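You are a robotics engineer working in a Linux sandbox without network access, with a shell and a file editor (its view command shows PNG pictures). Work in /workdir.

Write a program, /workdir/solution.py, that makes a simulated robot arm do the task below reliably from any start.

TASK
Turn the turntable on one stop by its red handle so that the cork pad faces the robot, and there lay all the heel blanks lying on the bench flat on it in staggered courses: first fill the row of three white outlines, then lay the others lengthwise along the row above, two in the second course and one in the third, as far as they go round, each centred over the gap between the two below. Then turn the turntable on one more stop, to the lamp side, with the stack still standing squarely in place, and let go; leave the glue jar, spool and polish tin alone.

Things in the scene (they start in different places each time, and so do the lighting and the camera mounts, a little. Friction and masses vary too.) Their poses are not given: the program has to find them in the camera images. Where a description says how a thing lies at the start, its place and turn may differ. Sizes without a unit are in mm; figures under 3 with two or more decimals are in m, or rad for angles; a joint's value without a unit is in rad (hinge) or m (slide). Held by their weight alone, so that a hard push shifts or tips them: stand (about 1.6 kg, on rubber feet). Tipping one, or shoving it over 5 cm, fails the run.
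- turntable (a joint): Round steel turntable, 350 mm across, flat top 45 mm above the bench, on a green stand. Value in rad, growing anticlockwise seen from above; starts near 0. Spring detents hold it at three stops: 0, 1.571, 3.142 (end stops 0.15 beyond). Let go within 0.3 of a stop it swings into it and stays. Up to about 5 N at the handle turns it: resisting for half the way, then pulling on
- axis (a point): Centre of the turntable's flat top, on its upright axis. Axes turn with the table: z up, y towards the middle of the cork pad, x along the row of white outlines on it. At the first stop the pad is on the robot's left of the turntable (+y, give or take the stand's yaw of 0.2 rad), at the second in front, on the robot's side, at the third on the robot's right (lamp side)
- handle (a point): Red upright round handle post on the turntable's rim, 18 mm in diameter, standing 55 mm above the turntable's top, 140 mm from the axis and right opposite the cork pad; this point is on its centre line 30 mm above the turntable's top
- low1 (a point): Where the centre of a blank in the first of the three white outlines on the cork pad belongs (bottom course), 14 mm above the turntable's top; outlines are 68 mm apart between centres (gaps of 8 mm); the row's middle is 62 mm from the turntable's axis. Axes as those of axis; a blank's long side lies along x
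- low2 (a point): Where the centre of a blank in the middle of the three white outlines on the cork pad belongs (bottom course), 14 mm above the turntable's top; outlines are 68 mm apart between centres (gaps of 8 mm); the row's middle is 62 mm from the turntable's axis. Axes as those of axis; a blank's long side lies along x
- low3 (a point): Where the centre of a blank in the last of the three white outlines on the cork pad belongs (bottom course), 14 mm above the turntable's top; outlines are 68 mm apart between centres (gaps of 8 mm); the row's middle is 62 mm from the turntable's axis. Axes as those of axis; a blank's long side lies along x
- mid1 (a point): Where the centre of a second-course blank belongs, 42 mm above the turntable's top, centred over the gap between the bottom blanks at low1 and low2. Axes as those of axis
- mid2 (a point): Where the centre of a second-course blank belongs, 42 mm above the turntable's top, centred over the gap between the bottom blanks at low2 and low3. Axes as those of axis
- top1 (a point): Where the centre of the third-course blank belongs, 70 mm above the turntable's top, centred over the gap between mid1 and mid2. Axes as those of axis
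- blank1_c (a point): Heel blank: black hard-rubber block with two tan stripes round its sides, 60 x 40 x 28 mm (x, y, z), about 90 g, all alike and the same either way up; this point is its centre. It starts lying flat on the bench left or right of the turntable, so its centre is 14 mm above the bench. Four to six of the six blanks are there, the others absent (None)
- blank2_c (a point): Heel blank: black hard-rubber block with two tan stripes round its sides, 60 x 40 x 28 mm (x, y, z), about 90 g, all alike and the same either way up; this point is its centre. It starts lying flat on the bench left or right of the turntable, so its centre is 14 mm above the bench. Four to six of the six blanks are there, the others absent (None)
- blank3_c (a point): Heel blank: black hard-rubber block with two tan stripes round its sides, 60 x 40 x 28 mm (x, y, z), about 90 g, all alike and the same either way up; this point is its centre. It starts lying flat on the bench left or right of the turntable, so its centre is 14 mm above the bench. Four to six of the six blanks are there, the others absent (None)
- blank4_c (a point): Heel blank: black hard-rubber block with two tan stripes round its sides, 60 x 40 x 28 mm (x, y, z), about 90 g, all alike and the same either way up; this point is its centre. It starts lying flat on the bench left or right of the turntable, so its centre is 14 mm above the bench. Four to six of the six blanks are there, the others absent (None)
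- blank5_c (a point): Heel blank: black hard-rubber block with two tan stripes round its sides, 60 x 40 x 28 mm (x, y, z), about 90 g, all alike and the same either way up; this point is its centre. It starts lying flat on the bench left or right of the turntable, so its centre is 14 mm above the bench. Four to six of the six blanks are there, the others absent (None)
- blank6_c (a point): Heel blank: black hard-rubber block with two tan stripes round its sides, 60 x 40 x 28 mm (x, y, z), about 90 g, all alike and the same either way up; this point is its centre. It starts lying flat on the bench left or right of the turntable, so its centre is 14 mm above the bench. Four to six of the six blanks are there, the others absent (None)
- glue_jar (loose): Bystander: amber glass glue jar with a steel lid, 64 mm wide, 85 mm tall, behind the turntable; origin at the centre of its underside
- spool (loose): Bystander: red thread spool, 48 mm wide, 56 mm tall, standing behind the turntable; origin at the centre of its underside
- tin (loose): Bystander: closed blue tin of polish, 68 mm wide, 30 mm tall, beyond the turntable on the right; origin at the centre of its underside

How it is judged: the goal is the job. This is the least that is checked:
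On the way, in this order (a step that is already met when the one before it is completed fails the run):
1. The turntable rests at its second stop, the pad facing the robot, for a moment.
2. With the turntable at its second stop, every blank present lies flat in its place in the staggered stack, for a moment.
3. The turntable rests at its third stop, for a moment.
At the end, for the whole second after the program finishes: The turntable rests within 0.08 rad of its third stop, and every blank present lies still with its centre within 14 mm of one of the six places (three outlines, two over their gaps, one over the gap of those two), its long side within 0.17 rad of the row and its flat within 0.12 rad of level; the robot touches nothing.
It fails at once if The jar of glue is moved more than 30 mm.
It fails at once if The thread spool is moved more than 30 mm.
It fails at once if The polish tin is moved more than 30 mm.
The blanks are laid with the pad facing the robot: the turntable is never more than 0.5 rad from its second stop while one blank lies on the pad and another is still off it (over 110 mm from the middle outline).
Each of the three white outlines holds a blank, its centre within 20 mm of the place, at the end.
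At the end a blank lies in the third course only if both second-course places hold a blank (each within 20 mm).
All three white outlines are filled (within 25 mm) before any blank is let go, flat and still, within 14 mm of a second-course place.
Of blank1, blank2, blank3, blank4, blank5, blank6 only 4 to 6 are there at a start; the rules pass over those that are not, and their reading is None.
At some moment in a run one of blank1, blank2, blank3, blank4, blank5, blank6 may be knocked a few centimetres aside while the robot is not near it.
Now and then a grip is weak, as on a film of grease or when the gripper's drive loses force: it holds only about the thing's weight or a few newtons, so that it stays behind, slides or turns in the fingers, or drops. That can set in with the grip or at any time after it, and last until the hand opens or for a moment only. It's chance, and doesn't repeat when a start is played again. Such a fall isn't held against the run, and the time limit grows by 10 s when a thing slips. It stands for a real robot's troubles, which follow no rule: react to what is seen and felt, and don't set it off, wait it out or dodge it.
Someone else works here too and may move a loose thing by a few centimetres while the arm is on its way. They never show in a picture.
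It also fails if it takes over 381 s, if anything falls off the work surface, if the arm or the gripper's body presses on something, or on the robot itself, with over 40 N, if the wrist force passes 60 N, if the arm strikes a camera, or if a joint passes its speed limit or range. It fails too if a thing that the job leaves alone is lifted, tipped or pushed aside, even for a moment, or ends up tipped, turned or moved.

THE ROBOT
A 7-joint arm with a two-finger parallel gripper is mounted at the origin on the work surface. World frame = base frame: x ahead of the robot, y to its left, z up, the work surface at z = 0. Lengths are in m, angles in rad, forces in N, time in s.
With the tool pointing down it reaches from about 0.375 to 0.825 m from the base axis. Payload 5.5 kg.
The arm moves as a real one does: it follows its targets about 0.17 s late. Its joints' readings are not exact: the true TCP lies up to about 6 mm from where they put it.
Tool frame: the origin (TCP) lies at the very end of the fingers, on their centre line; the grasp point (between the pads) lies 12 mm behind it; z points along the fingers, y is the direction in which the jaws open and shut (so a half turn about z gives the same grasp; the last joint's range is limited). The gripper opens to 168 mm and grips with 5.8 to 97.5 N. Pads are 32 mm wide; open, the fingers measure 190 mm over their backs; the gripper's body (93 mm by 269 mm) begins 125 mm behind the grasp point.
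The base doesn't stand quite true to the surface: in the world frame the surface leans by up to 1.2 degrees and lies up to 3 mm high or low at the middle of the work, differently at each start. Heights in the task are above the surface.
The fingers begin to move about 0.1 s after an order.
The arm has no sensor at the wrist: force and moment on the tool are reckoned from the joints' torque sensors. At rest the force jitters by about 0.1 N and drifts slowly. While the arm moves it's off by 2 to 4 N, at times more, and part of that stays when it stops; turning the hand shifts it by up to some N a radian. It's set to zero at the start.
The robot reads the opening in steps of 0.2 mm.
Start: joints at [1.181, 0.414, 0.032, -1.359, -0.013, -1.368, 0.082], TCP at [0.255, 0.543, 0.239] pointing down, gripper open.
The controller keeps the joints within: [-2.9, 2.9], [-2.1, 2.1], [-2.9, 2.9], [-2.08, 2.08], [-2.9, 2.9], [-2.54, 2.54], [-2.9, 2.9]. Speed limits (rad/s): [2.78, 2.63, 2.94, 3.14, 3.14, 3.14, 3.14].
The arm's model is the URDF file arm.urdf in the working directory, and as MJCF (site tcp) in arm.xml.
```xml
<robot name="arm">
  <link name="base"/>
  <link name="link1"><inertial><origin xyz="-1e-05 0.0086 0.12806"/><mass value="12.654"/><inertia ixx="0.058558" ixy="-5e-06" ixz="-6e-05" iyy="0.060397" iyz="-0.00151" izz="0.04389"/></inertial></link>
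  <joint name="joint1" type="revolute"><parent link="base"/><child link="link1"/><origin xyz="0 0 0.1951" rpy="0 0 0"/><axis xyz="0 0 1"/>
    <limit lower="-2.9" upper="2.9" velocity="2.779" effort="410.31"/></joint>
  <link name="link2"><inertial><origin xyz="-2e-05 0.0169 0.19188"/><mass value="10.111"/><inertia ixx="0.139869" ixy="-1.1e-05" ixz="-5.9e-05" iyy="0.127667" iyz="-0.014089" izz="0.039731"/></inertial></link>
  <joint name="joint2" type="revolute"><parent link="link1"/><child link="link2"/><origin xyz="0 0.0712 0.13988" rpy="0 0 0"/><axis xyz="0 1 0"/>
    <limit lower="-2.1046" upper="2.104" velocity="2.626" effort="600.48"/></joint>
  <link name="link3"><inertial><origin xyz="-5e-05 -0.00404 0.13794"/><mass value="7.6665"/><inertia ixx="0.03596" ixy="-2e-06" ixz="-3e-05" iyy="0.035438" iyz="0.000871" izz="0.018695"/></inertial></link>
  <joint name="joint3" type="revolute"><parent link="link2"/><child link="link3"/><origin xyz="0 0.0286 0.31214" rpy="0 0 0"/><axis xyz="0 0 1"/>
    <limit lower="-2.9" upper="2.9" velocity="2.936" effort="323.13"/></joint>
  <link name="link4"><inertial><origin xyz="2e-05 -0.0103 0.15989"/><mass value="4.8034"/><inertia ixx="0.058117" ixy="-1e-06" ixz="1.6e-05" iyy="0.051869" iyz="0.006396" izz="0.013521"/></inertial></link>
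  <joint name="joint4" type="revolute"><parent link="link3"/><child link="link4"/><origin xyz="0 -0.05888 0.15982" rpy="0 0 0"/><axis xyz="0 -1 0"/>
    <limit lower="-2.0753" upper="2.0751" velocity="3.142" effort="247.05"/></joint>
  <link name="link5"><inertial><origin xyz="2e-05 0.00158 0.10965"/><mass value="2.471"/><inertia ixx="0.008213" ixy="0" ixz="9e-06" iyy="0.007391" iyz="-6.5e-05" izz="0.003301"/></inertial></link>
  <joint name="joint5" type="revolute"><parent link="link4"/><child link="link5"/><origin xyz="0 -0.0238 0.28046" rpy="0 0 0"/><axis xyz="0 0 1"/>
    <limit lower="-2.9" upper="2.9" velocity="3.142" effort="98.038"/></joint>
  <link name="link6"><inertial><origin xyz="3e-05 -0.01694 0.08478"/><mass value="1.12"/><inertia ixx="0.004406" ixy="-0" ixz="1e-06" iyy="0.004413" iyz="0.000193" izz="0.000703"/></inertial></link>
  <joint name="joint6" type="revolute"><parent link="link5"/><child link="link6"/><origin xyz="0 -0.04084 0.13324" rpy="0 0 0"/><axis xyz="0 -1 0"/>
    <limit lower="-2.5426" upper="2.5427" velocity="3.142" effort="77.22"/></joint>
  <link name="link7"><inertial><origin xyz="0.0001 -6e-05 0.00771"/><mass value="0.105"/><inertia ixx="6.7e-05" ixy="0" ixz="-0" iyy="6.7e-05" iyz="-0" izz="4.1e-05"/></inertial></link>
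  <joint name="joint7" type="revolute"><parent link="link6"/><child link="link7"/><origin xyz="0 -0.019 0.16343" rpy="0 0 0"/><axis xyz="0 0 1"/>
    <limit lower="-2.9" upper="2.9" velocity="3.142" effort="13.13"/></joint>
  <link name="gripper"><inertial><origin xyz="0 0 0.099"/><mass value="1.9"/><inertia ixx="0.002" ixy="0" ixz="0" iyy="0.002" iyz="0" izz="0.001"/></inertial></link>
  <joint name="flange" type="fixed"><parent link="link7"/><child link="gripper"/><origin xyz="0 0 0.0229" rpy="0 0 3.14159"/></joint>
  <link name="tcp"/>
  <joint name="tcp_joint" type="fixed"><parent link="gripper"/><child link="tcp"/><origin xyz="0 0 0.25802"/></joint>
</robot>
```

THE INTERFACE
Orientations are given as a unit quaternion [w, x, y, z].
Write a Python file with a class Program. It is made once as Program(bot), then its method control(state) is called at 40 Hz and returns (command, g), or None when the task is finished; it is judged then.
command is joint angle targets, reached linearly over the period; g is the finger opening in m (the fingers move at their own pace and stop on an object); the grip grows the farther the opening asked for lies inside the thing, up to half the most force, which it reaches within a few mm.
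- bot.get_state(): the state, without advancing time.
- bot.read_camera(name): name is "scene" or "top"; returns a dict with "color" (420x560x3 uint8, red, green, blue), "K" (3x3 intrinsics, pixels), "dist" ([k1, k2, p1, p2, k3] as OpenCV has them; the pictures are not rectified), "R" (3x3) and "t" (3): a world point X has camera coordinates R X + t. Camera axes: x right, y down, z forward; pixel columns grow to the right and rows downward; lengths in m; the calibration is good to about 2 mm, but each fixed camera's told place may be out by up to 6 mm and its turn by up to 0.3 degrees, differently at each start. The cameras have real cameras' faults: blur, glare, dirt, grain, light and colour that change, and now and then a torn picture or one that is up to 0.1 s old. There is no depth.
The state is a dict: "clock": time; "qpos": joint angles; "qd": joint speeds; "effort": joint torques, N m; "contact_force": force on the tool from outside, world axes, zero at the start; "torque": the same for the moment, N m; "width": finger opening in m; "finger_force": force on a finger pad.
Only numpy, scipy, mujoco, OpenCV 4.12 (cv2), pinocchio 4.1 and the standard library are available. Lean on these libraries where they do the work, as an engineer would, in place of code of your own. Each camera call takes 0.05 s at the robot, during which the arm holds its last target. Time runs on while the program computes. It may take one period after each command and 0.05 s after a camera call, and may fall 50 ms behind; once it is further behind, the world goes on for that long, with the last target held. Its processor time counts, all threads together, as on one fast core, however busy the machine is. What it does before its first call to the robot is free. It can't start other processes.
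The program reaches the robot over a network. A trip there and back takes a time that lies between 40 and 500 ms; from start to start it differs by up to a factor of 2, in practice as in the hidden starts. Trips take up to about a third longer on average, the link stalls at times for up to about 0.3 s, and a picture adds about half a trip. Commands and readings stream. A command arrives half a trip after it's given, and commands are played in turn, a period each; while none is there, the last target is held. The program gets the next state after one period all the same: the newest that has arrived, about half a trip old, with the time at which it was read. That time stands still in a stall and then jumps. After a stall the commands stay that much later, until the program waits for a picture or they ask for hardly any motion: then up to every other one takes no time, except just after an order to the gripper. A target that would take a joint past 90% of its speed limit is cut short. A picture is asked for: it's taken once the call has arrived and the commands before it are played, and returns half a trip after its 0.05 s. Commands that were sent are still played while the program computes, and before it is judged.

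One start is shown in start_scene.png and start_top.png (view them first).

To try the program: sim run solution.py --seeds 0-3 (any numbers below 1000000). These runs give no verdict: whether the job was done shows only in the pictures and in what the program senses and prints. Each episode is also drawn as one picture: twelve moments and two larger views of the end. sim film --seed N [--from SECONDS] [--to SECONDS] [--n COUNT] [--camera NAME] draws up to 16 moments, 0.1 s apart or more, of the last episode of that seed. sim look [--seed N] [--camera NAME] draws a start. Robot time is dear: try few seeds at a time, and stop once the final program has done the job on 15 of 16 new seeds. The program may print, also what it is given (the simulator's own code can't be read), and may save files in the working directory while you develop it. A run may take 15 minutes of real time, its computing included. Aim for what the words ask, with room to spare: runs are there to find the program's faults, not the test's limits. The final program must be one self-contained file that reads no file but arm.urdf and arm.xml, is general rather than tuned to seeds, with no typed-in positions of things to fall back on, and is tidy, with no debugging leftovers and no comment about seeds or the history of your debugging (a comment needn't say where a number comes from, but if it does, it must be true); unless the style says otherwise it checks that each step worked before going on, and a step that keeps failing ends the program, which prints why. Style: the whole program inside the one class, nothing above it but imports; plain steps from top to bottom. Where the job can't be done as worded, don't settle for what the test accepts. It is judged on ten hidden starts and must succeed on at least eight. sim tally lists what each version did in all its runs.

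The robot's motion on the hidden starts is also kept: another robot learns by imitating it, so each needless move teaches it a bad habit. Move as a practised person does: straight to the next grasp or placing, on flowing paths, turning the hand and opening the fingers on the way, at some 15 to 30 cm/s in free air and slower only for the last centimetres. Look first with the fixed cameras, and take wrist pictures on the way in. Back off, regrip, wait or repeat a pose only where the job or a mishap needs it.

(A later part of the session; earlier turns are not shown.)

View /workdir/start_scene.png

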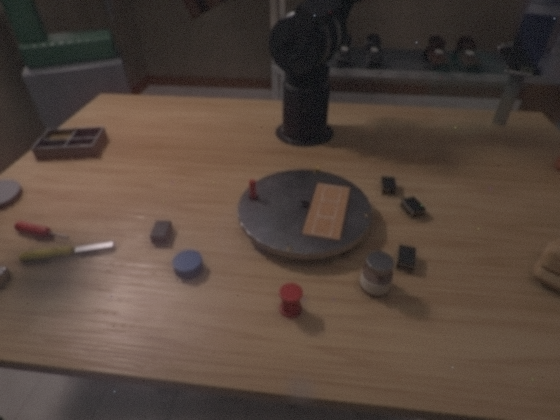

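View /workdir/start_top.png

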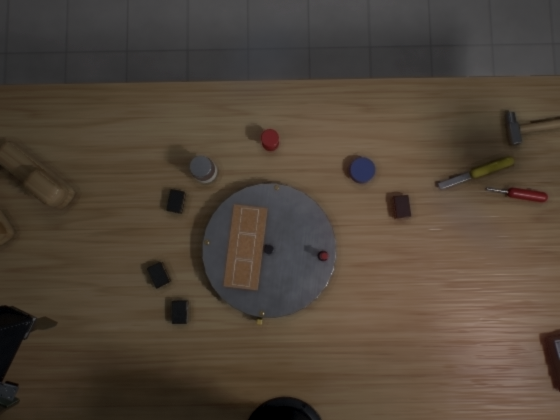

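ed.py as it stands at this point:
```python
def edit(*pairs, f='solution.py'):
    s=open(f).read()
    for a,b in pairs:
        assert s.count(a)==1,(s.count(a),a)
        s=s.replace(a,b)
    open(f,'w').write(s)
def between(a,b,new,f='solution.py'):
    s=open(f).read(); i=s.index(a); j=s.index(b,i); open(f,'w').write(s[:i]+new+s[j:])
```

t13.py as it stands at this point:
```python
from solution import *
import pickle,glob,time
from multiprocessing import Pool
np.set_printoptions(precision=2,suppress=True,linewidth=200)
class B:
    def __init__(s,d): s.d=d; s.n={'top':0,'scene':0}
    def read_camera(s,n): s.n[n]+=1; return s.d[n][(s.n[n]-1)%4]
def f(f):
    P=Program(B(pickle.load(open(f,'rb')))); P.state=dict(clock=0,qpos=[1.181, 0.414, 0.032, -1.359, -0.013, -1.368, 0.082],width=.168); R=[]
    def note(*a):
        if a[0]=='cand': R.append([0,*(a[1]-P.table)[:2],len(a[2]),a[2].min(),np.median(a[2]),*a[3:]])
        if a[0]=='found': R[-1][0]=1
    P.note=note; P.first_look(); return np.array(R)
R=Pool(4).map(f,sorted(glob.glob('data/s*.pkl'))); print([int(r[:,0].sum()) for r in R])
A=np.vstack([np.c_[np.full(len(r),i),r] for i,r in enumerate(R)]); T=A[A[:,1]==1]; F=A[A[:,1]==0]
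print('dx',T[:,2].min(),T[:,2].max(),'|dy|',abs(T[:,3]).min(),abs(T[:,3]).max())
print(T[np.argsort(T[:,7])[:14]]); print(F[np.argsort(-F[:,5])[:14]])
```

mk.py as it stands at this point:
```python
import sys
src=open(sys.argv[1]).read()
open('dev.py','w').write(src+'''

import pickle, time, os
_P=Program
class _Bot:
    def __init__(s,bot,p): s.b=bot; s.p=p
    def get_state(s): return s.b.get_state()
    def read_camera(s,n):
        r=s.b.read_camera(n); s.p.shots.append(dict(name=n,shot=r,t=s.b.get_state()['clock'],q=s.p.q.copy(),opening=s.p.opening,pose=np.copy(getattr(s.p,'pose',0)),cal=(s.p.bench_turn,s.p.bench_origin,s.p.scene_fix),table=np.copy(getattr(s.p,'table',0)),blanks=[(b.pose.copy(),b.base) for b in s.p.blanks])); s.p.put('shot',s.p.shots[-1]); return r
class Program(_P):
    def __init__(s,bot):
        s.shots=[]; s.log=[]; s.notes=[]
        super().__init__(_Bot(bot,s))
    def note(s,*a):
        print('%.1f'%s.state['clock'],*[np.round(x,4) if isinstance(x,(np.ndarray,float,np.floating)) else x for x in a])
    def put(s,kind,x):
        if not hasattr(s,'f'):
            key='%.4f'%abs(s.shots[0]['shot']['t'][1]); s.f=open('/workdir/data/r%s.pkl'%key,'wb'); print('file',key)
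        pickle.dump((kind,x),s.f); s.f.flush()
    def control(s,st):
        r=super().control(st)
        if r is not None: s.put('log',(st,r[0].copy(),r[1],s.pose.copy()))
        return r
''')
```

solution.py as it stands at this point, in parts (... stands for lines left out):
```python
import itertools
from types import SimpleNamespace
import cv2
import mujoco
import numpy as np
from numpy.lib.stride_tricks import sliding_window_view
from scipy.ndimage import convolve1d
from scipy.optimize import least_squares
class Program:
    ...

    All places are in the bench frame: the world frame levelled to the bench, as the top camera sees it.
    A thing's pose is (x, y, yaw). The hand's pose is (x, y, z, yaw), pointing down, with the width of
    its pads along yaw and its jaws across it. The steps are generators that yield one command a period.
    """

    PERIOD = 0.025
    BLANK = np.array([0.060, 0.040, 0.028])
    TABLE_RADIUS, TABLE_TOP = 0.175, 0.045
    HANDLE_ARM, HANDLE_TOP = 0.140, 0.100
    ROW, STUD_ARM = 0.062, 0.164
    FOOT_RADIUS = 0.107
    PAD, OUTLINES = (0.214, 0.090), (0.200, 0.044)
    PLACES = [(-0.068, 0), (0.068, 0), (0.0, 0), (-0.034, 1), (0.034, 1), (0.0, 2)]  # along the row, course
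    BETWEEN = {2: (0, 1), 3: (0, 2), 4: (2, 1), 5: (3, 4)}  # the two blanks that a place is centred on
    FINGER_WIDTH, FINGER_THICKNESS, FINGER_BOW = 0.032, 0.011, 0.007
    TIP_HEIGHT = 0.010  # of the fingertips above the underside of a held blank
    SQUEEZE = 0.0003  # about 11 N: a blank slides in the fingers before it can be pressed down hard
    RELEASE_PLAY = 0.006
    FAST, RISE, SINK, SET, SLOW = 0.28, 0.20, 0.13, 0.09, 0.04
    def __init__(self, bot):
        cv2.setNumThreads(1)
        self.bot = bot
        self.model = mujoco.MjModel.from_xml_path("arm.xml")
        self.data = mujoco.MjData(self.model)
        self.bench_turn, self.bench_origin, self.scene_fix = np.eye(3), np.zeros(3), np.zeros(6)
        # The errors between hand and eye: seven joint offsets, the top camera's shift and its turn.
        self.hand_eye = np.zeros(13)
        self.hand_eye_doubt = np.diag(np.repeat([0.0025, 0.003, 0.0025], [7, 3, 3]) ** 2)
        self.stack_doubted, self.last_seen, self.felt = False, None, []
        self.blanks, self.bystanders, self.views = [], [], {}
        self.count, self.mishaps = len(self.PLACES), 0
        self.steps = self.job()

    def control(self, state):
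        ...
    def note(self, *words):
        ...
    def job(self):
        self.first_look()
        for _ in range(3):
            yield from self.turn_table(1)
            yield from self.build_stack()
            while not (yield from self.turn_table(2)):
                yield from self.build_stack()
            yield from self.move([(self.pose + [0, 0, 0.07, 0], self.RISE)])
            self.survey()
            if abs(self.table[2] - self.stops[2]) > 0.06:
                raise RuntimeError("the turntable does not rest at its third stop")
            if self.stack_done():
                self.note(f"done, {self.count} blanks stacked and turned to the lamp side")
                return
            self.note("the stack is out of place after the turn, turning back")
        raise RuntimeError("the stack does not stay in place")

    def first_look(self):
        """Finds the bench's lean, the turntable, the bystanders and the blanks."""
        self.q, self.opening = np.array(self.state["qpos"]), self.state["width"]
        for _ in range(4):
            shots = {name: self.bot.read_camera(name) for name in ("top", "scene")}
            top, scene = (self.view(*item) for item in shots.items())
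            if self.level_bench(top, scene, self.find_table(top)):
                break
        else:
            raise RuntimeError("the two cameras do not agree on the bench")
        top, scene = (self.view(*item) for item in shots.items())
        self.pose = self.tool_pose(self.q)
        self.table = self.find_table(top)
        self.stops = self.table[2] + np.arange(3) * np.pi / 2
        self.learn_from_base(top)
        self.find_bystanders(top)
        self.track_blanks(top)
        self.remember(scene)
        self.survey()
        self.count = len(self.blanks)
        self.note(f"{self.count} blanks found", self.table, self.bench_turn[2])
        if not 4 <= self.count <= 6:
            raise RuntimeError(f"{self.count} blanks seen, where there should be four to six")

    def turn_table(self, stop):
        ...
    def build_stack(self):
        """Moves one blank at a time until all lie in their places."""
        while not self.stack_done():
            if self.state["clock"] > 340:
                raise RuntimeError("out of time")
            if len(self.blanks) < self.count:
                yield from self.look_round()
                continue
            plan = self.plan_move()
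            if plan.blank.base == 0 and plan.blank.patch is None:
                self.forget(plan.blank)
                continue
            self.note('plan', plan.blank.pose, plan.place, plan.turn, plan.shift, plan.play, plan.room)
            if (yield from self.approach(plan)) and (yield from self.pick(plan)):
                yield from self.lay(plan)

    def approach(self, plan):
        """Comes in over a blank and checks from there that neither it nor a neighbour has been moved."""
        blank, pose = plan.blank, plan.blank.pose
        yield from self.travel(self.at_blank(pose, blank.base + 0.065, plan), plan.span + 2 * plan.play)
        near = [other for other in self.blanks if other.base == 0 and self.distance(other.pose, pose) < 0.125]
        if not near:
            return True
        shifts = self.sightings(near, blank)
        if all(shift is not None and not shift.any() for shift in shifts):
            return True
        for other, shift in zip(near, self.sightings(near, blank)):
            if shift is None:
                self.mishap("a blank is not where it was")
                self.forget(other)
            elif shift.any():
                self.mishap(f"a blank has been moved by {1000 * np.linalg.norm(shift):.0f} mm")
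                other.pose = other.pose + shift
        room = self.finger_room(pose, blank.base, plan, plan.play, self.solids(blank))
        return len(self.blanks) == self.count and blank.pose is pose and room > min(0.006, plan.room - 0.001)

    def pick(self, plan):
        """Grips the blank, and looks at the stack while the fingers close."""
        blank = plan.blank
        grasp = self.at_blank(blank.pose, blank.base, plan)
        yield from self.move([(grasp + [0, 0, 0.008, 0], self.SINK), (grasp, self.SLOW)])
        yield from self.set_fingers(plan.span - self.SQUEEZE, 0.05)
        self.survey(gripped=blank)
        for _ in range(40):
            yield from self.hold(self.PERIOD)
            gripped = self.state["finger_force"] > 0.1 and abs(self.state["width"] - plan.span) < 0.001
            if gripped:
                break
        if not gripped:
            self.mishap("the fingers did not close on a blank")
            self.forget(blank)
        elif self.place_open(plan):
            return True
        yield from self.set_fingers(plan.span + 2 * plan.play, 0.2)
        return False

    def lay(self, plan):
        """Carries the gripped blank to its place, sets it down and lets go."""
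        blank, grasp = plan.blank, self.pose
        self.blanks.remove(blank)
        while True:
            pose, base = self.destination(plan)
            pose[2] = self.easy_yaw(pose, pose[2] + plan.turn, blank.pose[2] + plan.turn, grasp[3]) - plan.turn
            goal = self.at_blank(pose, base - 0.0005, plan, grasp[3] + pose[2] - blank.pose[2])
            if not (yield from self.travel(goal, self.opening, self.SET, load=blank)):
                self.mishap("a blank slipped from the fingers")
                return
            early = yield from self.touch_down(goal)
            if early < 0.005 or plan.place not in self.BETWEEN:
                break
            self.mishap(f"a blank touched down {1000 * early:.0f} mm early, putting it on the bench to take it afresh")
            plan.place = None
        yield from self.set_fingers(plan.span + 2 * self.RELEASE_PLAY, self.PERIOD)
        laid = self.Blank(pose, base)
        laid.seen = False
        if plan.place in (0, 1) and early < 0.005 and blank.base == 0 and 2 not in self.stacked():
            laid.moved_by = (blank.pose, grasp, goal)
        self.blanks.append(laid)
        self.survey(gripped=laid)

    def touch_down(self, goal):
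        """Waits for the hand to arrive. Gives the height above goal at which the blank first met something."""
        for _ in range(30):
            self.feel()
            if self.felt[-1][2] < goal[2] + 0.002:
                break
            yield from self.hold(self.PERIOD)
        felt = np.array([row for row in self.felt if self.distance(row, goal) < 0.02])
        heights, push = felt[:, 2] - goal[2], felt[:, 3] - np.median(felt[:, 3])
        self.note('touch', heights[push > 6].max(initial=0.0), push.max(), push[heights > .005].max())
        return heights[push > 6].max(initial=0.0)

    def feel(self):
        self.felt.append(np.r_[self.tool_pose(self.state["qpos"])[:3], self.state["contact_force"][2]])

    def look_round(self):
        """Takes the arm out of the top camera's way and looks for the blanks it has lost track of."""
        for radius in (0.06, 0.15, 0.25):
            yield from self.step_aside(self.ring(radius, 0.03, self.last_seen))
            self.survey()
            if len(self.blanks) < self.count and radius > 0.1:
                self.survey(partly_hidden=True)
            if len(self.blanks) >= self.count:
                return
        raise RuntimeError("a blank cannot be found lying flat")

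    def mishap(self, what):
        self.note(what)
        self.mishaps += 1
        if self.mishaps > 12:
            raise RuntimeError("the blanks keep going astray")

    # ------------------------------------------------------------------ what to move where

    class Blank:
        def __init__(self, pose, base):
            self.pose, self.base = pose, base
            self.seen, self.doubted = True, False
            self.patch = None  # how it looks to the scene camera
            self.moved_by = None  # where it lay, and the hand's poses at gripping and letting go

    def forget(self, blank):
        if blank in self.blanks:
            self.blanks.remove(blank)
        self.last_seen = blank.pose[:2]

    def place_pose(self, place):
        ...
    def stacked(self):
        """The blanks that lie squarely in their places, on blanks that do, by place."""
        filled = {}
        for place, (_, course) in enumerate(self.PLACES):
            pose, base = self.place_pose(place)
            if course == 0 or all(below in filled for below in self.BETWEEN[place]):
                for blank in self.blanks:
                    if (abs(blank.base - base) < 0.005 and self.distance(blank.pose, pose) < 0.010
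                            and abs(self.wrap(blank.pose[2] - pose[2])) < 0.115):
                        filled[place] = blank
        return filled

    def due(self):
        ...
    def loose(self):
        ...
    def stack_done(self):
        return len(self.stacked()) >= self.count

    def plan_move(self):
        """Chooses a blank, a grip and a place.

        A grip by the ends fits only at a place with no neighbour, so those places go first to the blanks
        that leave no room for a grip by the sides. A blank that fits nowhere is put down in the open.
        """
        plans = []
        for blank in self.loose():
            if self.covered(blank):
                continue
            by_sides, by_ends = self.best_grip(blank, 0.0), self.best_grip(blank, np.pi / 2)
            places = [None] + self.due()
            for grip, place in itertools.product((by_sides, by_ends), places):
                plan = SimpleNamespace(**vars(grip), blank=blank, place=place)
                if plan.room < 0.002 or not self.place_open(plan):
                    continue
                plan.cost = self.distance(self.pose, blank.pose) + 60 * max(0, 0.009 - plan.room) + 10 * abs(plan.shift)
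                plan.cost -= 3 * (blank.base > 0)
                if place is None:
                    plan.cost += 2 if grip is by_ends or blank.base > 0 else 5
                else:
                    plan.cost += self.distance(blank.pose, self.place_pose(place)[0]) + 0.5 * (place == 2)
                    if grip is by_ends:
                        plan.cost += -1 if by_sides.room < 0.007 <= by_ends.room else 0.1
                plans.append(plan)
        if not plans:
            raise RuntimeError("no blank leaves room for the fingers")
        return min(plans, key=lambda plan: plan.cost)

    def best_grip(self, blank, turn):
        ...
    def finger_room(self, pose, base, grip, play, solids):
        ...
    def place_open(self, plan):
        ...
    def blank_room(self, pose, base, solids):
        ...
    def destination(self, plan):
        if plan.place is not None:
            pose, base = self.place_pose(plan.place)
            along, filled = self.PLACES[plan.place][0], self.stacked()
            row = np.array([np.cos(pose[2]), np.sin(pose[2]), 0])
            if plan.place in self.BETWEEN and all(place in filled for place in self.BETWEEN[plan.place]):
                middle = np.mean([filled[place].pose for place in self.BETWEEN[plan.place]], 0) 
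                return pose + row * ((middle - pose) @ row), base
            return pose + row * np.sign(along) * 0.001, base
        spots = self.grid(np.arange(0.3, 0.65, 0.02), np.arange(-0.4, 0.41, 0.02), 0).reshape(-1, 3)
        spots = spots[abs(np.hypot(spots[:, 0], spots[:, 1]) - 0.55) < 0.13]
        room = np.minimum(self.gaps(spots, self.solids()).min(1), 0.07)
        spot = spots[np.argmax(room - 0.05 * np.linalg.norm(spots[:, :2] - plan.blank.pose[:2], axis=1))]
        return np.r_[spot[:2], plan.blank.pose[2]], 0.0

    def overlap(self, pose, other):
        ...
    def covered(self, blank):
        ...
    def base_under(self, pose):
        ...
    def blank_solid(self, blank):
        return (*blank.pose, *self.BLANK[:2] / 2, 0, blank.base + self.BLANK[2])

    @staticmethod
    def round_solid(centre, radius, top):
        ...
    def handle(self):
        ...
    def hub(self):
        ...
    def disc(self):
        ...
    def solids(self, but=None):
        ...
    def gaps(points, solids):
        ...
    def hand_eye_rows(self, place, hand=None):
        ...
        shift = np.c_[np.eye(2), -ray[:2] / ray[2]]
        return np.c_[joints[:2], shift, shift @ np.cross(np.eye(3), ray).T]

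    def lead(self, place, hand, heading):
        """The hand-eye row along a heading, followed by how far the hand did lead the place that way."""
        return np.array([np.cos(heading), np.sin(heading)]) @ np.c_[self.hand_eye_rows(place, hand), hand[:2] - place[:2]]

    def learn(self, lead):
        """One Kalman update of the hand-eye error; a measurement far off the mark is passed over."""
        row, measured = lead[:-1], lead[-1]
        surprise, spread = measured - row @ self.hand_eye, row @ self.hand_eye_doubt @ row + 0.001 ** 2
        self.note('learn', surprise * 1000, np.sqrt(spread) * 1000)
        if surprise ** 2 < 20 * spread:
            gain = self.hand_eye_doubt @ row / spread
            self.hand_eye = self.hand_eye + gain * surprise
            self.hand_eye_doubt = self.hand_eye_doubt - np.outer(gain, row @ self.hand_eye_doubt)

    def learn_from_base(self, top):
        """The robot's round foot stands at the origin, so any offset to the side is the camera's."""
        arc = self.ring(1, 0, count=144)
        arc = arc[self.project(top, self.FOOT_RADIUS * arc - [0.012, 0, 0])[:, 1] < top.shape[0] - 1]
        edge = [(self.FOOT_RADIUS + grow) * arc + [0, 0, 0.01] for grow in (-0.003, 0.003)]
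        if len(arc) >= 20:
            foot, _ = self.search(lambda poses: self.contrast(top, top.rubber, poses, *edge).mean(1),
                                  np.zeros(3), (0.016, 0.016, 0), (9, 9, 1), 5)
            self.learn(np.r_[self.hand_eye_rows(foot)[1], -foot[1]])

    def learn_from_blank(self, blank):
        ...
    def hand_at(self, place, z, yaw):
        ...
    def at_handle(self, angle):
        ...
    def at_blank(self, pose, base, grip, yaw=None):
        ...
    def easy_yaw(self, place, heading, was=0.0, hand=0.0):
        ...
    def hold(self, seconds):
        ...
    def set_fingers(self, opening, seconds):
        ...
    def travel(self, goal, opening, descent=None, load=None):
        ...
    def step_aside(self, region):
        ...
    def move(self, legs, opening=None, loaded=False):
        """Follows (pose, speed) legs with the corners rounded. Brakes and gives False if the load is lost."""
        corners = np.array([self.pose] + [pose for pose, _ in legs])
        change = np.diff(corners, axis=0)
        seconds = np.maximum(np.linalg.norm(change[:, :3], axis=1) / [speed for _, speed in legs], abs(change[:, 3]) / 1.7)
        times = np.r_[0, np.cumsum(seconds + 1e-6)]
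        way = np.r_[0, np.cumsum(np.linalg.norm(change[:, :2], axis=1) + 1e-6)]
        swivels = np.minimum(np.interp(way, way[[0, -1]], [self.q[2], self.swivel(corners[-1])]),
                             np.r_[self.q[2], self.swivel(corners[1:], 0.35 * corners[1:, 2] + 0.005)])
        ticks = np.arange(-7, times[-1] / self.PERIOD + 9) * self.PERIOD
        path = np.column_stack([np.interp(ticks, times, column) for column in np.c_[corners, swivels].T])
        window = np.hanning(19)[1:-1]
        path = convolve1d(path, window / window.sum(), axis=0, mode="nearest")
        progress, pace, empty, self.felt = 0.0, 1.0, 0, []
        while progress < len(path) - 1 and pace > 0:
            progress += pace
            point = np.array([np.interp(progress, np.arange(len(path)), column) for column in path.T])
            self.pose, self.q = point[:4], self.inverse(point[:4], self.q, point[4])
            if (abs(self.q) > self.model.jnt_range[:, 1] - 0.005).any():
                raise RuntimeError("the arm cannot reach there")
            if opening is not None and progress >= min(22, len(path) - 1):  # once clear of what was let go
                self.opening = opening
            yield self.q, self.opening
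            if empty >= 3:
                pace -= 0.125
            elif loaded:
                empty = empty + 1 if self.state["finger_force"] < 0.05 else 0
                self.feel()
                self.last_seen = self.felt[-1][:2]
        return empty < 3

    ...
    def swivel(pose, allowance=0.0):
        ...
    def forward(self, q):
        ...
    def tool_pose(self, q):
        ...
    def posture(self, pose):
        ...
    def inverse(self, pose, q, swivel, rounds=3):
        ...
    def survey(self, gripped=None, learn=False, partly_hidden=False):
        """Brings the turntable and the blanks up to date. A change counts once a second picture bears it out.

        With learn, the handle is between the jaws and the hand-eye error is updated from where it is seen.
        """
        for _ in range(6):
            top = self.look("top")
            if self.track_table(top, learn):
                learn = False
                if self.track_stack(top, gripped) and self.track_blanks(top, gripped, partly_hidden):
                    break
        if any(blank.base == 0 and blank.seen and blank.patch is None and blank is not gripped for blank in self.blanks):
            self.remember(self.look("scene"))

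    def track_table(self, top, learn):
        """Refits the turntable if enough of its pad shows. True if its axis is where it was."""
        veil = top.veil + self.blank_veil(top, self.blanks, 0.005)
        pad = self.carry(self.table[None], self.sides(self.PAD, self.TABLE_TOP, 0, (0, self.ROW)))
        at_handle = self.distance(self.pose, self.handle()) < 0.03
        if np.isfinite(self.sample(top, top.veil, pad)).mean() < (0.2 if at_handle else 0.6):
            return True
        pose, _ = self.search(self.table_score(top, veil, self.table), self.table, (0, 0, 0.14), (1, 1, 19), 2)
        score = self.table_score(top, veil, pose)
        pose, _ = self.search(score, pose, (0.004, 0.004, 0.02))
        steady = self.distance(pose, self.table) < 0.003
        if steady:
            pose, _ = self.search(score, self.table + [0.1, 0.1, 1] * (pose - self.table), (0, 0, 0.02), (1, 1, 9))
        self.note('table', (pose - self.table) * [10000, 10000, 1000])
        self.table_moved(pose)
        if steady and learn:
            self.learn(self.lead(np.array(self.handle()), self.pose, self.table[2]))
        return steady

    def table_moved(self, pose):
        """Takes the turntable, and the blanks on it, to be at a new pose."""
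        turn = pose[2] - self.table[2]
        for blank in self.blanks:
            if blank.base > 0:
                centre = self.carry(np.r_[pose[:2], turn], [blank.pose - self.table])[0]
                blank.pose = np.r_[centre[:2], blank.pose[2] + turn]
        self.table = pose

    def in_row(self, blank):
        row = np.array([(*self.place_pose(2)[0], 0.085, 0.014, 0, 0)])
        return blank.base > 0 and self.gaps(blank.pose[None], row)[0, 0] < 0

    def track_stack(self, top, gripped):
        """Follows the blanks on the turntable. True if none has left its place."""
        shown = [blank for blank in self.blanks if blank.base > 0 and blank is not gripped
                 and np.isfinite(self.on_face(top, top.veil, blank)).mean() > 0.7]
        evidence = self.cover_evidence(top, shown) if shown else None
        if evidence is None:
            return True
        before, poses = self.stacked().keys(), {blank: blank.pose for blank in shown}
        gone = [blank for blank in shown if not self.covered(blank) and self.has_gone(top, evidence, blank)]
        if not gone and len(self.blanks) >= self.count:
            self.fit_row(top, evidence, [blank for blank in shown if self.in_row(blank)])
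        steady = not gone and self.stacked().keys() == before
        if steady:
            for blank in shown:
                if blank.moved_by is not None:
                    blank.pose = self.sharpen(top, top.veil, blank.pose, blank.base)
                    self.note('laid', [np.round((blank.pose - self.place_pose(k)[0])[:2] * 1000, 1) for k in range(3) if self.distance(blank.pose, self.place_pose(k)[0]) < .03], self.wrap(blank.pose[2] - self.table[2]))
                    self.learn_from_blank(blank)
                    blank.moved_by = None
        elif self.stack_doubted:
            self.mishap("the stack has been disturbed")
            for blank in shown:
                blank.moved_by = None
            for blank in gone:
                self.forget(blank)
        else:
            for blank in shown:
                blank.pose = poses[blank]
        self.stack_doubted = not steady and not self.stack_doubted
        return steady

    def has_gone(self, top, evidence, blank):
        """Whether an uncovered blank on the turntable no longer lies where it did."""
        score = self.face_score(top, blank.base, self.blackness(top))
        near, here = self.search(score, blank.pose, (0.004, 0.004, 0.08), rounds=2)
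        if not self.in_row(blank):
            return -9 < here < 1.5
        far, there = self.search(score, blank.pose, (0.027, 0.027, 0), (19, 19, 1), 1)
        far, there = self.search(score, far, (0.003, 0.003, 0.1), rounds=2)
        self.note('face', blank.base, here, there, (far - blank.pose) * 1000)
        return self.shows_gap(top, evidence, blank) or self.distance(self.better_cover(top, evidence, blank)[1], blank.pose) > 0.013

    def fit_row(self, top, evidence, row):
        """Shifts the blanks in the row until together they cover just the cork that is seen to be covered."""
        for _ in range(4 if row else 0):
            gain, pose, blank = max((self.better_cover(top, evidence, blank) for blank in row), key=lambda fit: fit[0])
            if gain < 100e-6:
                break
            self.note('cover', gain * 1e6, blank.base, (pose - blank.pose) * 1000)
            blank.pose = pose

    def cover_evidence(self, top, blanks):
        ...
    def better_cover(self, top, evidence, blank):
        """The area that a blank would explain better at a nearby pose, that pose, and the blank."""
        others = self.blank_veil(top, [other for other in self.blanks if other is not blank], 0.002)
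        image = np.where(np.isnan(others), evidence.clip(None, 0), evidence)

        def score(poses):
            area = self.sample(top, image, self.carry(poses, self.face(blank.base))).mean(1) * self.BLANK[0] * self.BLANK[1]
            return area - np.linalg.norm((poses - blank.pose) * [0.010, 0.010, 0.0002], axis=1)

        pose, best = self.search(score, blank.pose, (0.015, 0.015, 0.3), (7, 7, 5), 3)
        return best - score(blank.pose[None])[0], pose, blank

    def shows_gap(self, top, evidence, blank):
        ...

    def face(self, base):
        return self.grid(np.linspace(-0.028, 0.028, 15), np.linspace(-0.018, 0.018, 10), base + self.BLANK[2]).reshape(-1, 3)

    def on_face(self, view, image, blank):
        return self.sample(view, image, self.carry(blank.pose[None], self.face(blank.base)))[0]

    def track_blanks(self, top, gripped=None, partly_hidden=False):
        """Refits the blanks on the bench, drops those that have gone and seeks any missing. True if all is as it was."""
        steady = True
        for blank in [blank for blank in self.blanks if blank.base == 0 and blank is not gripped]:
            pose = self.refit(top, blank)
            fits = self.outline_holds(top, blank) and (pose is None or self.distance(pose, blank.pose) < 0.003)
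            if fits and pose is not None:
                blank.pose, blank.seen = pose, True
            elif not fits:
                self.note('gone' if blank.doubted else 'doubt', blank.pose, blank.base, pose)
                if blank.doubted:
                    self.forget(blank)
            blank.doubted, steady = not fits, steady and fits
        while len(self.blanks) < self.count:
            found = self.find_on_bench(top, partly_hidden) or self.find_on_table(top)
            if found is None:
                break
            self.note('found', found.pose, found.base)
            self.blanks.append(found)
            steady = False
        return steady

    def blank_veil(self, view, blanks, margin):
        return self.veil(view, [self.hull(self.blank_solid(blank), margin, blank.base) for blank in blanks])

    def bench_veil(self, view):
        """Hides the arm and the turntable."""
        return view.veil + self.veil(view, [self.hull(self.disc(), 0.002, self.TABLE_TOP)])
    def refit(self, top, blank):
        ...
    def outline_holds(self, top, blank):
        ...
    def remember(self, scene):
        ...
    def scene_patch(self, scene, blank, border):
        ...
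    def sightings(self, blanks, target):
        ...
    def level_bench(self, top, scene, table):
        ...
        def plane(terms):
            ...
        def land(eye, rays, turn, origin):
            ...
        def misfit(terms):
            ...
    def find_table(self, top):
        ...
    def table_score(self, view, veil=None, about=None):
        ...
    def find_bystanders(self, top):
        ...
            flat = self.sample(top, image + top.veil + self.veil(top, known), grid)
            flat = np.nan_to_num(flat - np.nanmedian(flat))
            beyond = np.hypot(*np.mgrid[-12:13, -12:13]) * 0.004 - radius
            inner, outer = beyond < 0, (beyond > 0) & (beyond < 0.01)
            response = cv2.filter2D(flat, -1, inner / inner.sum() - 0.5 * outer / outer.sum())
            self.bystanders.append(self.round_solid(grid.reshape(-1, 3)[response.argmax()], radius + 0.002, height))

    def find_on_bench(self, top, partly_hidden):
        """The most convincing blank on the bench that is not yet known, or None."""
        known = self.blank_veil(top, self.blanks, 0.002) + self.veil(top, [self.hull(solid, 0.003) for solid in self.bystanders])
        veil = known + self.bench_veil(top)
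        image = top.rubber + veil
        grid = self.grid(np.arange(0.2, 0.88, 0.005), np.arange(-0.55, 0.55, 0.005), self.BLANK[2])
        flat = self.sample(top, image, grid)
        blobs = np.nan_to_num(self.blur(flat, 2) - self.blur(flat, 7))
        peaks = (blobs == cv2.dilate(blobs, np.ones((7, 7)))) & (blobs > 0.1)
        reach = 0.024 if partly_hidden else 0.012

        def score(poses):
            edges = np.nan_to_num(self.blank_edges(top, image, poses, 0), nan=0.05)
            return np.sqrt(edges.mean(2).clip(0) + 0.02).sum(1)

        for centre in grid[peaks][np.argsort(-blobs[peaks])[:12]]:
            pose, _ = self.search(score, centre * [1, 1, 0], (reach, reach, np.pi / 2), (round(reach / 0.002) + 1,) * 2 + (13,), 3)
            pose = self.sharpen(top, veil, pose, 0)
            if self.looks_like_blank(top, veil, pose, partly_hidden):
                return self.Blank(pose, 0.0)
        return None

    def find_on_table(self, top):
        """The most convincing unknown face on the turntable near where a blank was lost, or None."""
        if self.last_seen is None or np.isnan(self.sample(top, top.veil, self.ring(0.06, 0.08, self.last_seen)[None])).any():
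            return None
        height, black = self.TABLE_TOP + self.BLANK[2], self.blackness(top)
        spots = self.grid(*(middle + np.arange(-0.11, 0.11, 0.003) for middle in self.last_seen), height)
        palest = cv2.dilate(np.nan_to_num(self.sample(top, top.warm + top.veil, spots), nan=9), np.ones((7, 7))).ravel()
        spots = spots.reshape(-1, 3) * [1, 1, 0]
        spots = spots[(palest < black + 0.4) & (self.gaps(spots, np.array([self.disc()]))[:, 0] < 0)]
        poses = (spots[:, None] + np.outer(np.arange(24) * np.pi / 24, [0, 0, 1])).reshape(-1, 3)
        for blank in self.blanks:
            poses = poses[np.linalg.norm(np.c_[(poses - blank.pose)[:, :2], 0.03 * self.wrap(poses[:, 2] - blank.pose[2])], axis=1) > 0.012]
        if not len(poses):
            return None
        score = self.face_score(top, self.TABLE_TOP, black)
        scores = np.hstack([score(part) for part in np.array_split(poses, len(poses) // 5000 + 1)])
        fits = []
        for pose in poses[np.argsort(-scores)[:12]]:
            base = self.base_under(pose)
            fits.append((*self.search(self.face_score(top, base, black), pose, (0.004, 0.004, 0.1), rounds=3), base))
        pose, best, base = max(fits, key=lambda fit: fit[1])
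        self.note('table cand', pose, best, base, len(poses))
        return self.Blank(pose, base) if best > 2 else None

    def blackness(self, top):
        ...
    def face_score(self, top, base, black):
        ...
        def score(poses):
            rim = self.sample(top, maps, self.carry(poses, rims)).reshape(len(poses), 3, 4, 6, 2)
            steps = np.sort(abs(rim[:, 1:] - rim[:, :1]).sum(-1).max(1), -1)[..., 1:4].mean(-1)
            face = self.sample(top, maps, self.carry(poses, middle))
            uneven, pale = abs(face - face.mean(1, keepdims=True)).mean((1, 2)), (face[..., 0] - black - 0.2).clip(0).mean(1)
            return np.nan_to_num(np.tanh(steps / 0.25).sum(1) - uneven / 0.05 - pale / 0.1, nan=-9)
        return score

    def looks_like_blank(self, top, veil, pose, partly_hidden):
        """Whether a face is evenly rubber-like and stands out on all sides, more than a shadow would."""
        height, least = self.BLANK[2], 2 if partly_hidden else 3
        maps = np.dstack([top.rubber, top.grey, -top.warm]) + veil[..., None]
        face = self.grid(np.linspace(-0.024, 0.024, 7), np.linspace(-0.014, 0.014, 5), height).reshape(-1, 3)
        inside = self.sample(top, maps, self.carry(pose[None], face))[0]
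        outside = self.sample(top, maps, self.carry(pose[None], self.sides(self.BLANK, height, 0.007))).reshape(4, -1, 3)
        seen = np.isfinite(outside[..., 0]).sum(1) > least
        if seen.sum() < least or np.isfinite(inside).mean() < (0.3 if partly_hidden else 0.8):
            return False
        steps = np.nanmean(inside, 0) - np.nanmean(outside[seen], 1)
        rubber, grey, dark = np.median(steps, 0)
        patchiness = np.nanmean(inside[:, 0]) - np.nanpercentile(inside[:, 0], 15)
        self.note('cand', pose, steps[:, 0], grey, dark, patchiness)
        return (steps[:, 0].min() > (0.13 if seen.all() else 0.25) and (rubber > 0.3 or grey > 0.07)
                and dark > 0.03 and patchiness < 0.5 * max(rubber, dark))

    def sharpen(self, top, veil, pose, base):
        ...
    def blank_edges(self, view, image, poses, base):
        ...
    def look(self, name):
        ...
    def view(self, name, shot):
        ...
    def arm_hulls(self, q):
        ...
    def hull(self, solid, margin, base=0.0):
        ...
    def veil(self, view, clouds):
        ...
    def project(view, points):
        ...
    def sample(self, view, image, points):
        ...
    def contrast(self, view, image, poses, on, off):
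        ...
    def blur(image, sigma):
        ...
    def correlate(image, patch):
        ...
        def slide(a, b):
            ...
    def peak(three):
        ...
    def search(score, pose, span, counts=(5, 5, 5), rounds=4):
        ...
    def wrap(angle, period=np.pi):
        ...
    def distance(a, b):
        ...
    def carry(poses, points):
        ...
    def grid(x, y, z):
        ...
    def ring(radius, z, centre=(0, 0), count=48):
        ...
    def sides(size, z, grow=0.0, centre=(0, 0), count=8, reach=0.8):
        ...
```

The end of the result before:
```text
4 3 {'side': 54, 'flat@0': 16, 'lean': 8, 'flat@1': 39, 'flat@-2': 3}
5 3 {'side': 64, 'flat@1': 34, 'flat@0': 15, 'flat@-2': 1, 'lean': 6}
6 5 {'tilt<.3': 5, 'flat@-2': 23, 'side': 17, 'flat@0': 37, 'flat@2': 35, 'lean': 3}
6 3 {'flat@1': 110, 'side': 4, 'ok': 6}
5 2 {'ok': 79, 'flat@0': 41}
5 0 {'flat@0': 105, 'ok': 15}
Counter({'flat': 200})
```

```bash
cd /workdir && cat > e2.py <<'E'
from ed import *
edit(
("    BLANK = np.array([0.060, 0.040, 0.028])\n","    BLANK, ON_SIDE = np.array([0.060, 0.040, 0.028]), np.array([0.060, 0.028, 0.040])\n"),
("        self.stack_doubted, self.last_seen, self.felt = False, None, []\n","        self.stack_doubted, self.felt = False, []\n"),
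("""        self.blanks, self.bystanders, self.views = [], [], {}
        self.count, self.mishaps = len(self.PLACES), 0
""","""        self.blanks, self.bystanders, self.views = [], [], {}
        self.lost = []  # where each blank that is being sought was last known to be
        self.mishaps = 0
"""),
('f"done, {self.count} blanks','f"done, {len(self.blanks)} blanks'),
("""        self.track_blanks(top)
        self.remember(scene)
        self.survey()
        self.count = len(self.blanks)
        self.note(f"{self.count} blanks found", self.table, self.bench_turn[2])
        if not 4 <= self.count <= 6:
            raise RuntimeError(f"{self.count} blanks seen, where there should be four to six")
""","""        beside = self.grid(self.table[0] + np.arange(-0.32, 0.2, 0.005), np.arange(-0.55, 0.55, 0.005), self.BLANK[2])
        for view in (top, self.look("top")):
            self.track_bench(view)
            while found := self.find_on_bench(view, beside):
                self.blanks.append(found)
        self.lost.clear()
        self.remember(scene)
        self.note(f"{len(self.blanks)} blanks found", self.table, self.bench_turn[2])
        if not 4 <= len(self.blanks) <= 6:
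            raise RuntimeError(f"{len(self.blanks)} blanks seen, where there should be four to six")
"""),
("""            if len(self.blanks) < self.count:
                yield from self.look_round()""","""            if self.lost:
                yield from self.look_round()"""),
("return len(self.blanks) == self.count and blank.pose","return not self.lost and blank.pose"),
("        return len(self.stacked()) >= self.count\n","        return not self.lost and not self.loose()\n"),
("if not gone and len(self.blanks) >= self.count:","if not gone and not self.lost:"),
("""        if blank in self.blanks:
            self.blanks.remove(blank)
        self.last_seen = blank.pose[:2]
""","""        self.blanks.remove(blank)
        self.lost.append(blank.pose[:2])
"""),
("                self.last_seen = self.felt[-1][:2]\n",""),
("""                self.mishap("a blank slipped from the fingers")
""","""                self.mishap("a blank slipped from the fingers")
                self.lost.append(self.felt[-1][:2])
"""),
("""        def __init__(self, pose, base):
            self.pose, self.base = pose, base
""","""        def __init__(self, pose, base, on_side=False):
            self.pose, self.base, self.on_side = pose, base, on_side
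"""),
("0, blank.base + self.BLANK[2])\n\n    @static","0, blank.base + self.BLANK[1 if blank.on_side else 2])\n\n    @static"),
("            places = [None] + self.due()\n","            places = [None] if blank.on_side else [None] + self.due()\n"),
("""                    if (abs(blank.base - base) < 0.005 and self.distance(blank.pose, pose) < 0.010
                            and abs(self.wrap(blank.pose[2] - pose[2])) < 0.115):
                        filled[place] = blank
""","""                    off, askew = self.distance(blank.pose, pose), abs(self.wrap(blank.pose[2] - pose[2]))
                    if abs(blank.base - base) < 0.005 and askew < 0.115 and not blank.on_side:
                        if off < 0.008 or (off < 0.0105 and self.covered(blank)):
                            filled[place] = blank
"""),
("plan.cost += 2 if grip is by_ends or blank.base > 0 else 5","plan.cost += 2 + 0.5 * (grip is by_ends) if blank.base > 0 else 2 if grip is by_ends else 5"),
("self.solids()).min(1), 0.07)","self.solids()).min(1), 0.09)"),
("""        self.blanks.append(laid)
        self.survey(gripped=laid)
""","""        self.blanks.append(laid)
        self.survey(gripped=laid)
        if plan.span == self.ON_SIDE[1]:
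            yield from self.topple(laid)

    def topple(self, blank):
        \"\"\"With the jaws round a blank that stands on its side, tips it flat by a rising push of one pad.\"\"\"
        across = np.array([-np.sin(self.pose[3]), np.cos(self.pose[3]), 0, 0])
        across *= max((1, -1), key=lambda side: self.gaps(self.pose[None] + 0.07 * side * across, self.solids(blank)).min())
        yield from self.set_fingers(0.066, 0.1)
        touch = self.pose + 0.015 * across + [0, 0, 0.012, 0]
        yield from self.move([(touch, self.SET), (touch + 0.034 * across + [0, 0, 0.018, 0], self.SLOW)])
        blank.pose = blank.pose + 0.034 * across[:3]
        self.forget(blank)
"""),
("""                if self.track_stack(top, gripped) and self.track_blanks(top, gripped, partly_hidden):
""","""                if self.track_stack(top, gripped) and self.track_bench(top, gripped) and not self.seek(top, partly_hidden):
"""),
("    def learn(self, lead):","    def learn(self, lead, noise=0.001):"),("@ row + 0.001 ** 2","@ row + noise ** 2"),
("-foot[1]])","-foot[1]], 0.003)"),
)
between("        for _ in range(40):\n            yield from self.hold(self.PERIOD)\n            gripped","        if not gripped:",'''        gripped = yield from self.wait_for_grip(plan.span)
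        if not gripped and plan.turn == 0:
            self.opening = self.ON_SIDE[1] - self.SQUEEZE
            if (yield from self.wait_for_grip(self.ON_SIDE[1])):
                self.mishap("a blank stands on its side, taking it to the open bench to tip it over")
                plan.span, plan.place = self.ON_SIDE[1], None
                return True
''')
edit(('''    def lay(self, plan):''','''    def wait_for_grip(self, span):
        for _ in range(48):
            yield from self.hold(self.PERIOD)
            if self.state["finger_force"] > 0.1 and abs(self.state["width"] - span) < 0.001:
                return True
        return False

    def lay(self, plan):'''))
between("    def look_round(","    def mishap(",'''    def look_round(self):
        """Takes the arm out of the cameras' way and looks for a blank it has lost track of."""
        missing = len(self.lost)
        for radius in (0.08, 0.15, 0.25):
            yield from self.step_aside(self.ring(radius, 0.03, self.lost[0]))
            self.survey()
            if len(self.lost) == missing and radius > 0.1:
                self.survey(partly_hidden=True)
            if len(self.lost) != missing:
                return
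        raise RuntimeError("a blank cannot be found")

''')
between("    def has_gone(","    def fit_row(",'''    def has_gone(self, top, evidence, blank):
        """Whether an uncovered blank on the turntable no longer lies where it did."""
        score = self.face_score(top, blank.base, blank.on_side)
        _, here = self.search(score, blank.pose, (0.004, 0.004, 0.08), rounds=2)
        pose, _ = self.search(score, blank.pose, (0.027, 0.027, 0), (19, 19, 1), 1)
        pose, there = self.search(score, pose, (0.003, 0.003, 0.1), rounds=2)
        self.note('face', blank.base, here, there, (pose - blank.pose) * 1000)
        if here > -np.inf and there > max(2, here + 0.7):
            return True
        return self.in_row(blank) and (self.shows_gap(top, evidence, blank) or
                                       self.distance(self.better_cover(top, evidence, blank)[1], blank.pose) > 0.013)

''')
edit(("        return blank.base > 0 and self.gaps(blank.pose[None], row)[0, 0] < 0","        return not blank.on_side and self.gaps(blank.pose[None], row)[0, 0] < 0"),
("""            area = self.sample(top, image, self.carry(poses, self.face(blank.base))).mean(1)""","""            area = self.sample(top, image, self.carry(poses, body)).mean(1)"""),
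("""evidence.clip(None, 0), evidence)

        def score""","""evidence.clip(None, 0), evidence)
        body = self.face(blank.base)
        body[::2, 2] = blank.base

        def score"""),
("""    def track_blanks(self, top, gripped=None, partly_hidden=False):
        \"\"\"Refits the blanks on the bench, drops those that have gone and seeks any missing. True if all is as it was.""",
"""    def track_bench(self, top, gripped=None):
        \"\"\"Refits the blanks on the bench and drops those that have gone. True if all is as it was."""))
between("        while len(self.blanks) < self.count:","    def blank_veil(",'''        return steady

    def seek(self, top, partly_hidden):
        """Looks round each place where a blank was lost. True if that turns one up."""
        for index, place in enumerate(self.lost):
            spots = self.grid(*(middle + np.arange(-0.2, 0.2, 0.005) for middle in place), self.BLANK[2])
            found = self.find_on_bench(top, spots, partly_hidden) or self.find_on_table(top, place, 1 if partly_hidden else 2)
            if found:
                self.blanks.append(found)
                del self.lost[index]
                return True
        return False

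''')
edit(("def find_on_bench(self, top, partly_hidden):","def find_on_bench(self, top, grid, partly_hidden=False):"),
("        grid = self.grid(np.arange(0.2, 0.88, 0.005), np.arange(-0.55, 0.55, 0.005), self.BLANK[2])\n",""),
("                return self.Blank(pose, 0.0)","                self.note('found', pose, 0.)\n                return self.Blank(pose, 0.0)"),
("and (rubber > 0.3 or grey > 0.07)","and grey > (0.04 if seen.all() else 0.08)"),
("body[::2, 2] = blank.base","body[np.indices((15, 10)).sum(0).ravel() % 2 == 0, 2] = blank.base"))
between("    def find_on_table(","    def looks_like_blank(",'''    def find_on_table(self, top, place, least):
        """The most convincing unknown face on the turntable near a place, or None."""
        if np.isnan(self.sample(top, top.veil, self.ring(0.06, 0.08, place)[None])).any():
            return None
        spots = self.grid(*(middle + np.arange(-0.15, 0.15, 0.003) for middle in place), self.TABLE_TOP + self.BLANK[2])
        palest = cv2.dilate(np.nan_to_num(self.sample(top, top.warm + top.veil, spots), nan=9), np.ones((5, 5))).ravel()
        spots = spots.reshape(-1, 3) * [1, 1, 0]
        spots = spots[(palest < self.blackness(top) + 0.6) & (self.gaps(spots, np.array([self.disc()]))[:, 0] < 0)]
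        poses = (spots[:, None] + np.outer(np.arange(20) * np.pi / 20, [0, 0, 1])).reshape(-1, 3)
        for blank in self.blanks:
            poses = poses[np.linalg.norm(np.c_[(poses - blank.pose)[:, :2], 0.03 * self.wrap(poses[:, 2] - blank.pose[2])], axis=1) > 0.012]
        fits = []
        for on_side in (False, True) if len(poses) else ():
            score = self.face_score(top, self.TABLE_TOP, on_side)
            scores = np.hstack([score(part) for part in np.array_split(poses, len(poses) // 5000 + 1)])
            for pose in poses[np.argsort(-scores)[:10]]:
                base = self.base_under(pose)
                pose, fit = self.search(self.face_score(top, base, on_side), pose, (0.004, 0.004, 0.1), rounds=3)
                fits.append((fit, self.Blank(pose, base, on_side)))
        best, blank = max(fits, key=lambda fit: fit[0], default=(0, None))
        for side in (False, True):
            f, b = max([x for x in fits if x[1].on_side == side], key=lambda fit: fit[0], default=(0, None))
            if b: self.note('tcand', side, f, b.pose, b.base, len(poses))
        return blank if best > least else None

    def blackness(self, top):
        """How dark the blanks on the turntable are."""
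        spots = self.grid(*(middle + np.arange(-0.13, 0.13, 0.005) for middle in self.table[:2]), self.TABLE_TOP)
        return np.nanpercentile(self.sample(top, top.warm + top.veil, spots), 3)

    def face_score(self, top, base, on_side):
        """Rates poses by an even, dark face with an edge of any kind on each side, as black on black has."""
        size, black = self.ON_SIDE if on_side else self.BLANK, self.blackness(top)
        maps, height = np.dstack([top.warm, top.grey]) + top.veil[..., None], base + size[2]
        rims = np.vstack([self.sides(size, height, grow, count=6) for grow in (-0.003, 0.002, 0.0045)])
        middle = self.grid(np.linspace(-0.026, 0.026, 7), np.linspace(-0.4, 0.4, 4) * size[1], height).reshape(-1, 3)

        def score(poses):
            rim = self.sample(top, maps, self.carry(poses, rims)).reshape(len(poses), 3, 4, 6, 2)
            steps = np.sort(abs(rim[:, 1:] - rim[:, :1]).sum(-1).max(1), -1)[..., 1:4].mean(-1)
            face = self.sample(top, maps, self.carry(poses, middle))
            uneven, pale = abs(face - face.mean(1, keepdims=True)).mean((1, 2)), (face[..., 0] - black - 0.2).clip(0).mean(1)
            return np.nan_to_num(np.tanh(steps / 0.25).sum(1) - uneven / 0.05 - pale / 0.1, nan=-np.inf)
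        return score

''')
E
python e2.py; grep -n "self.count\|last_seen" solution.py; python t13.py
cat > hook.py <<'E'
_D=Program
class Program(_D):
    done=()
    def lay(s,plan):
        yield from super().lay(plan)
        n=len(s.blanks)-len(s.loose()); across=np.array([-np.sin(s.pose[3]), np.cos(s.pose[3]), 0, 0])
        if (across[0]<0)!=(s.table[1]>0): across=-across
        if n==1 and 'low' not in s.done and plan.turn==0:
            s.done+=('low',); s.note('HOOK tip low'); s.blanks[-1].moved_by=None
            yield from s.set_fingers(.08,.1); t=s.pose+.016*across+[0,0,.005,0]
            yield from s.move([(t,.09),(t+.025*across+[0,0,.02,0],.04),(t+.048*across+[0,0,.028,0],.04)])
        if n==4 and plan.place in (3,4) and 'mid' not in s.done:
            s.done+=('mid',); s.note('HOOK flick mid')
            yield from s.set_fingers(.165,.5); t=s.pose.copy()
            yield from s.move([(t+.1*across,.45)])
            yield from s.move([(s.pose+[0,0,.05,0],.2)])
E
python mk.py solution.py; cat hook.py >> dev.py; sed -i 's/blanks=\[(b.pose.copy(),b.base) for/blanks=[(b.pose.copy(),b.base,b.on_side) for/' mk.py dev.py
```

```text
[5, 5, 5, 4, 4, 6, 6, 5, 5, 5, 5, 5, 5, 5, 6, 4, 5, 4, 6, 5, 5, 4, 6, 6]
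dx -0.2782 0.14864000000000044 |dy| 0.19764800000000007 0.41501120000000025
[[ 0.    1.   -0.13 -0.36  4.    0.42  0.72  0.08  0.68  0.18]
 [10.    1.   -0.11 -0.32  4.    0.19  0.3   0.1   0.1   0.07]
 [ 0.    1.    0.   -0.37  4.    0.39  0.67  0.11  0.49  0.19]
 [ 5.    1.    0.12 -0.34  4.    0.55  0.75  0.15  0.55  0.13]
 [ 5.    1.   -0.1  -0.4   4.    0.55  0.79  0.15  0.59  0.16]
 [ 3.    1.    0.08 -0.22  4.    0.48  0.77  0.17  0.54  0.06]
 [ 0.    1.   -0.21  0.22  4.    0.69  1.01  0.17  0.78  0.11]
 [10.    1.   -0.2  -0.24  4.    0.38  0.6   0.17  0.34  0.07]
 [ 2.    1.   -0.14 -0.35  4.    0.76  0.93  0.18  0.71  0.06]
 [21.    1.   -0.06 -0.28  4.    0.36  0.5   0.19  0.35  0.08]
 [ 8.    1.   -0.05 -0.35  4.    0.99  1.06  0.2   0.77  0.08]
 [21.    1.   -0.16 -0.2   4.    0.63  0.82  0.2   0.57  0.07]
 [ 6.    1.    0.15 -0.42  4.    0.13  0.45  0.2   0.14  0.21]
 [ 4.    1.   -0.12 -0.32  4.    0.39  0.98  0.22  0.65  0.07]]
[[ 6.    0.    0.17 -0.47  3.    0.31  0.42  0.1   0.13  0.29]
 [ 6.    0.    0.17 -0.47  3.    0.28  0.4   0.09  0.12  0.28]
 [ 4.    0.    0.17 -0.46  4.    0.26  0.6   0.21  0.24  0.4 ]
 [ 8.    0.    0.01  0.31  3.    0.22  0.23 -0.15  0.48  0.1 ]
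 [ 4.    0.    0.16 -0.42  4.    0.21  0.59  0.17  0.27  0.46]
 [ 4.    0.    0.16 -0.42  4.    0.21  0.57  0.17  0.27  0.45]
 [10.    0.    0.1  -0.45  4.    0.18  0.27  0.16  0.09  0.17]
 [15.    0.    0.15 -0.42  4.    0.18  0.48  0.18  0.18  0.4 ]
 [ 2.    0.    0.07 -0.45  4.    0.18  0.71  0.25  0.28  0.44]
 [13.    0.    0.16 -0.45  4.    0.17  0.39  0.22  0.07  0.3 ]
 [13.    0.    0.16 -0.45  4.    0.15  0.39  0.23  0.07  0.27]
 [16.    0.    0.13 -0.48  4.    0.15  0.56  0.2   0.21  0.3 ]
 [16.    0.    0.13 -0.48  4.    0.15  0.57  0.19  0.23  0.35]
 [ 1.    0.    0.17 -0.43  4.    0.13  0.38  0.18  0.1   0.39]]
```

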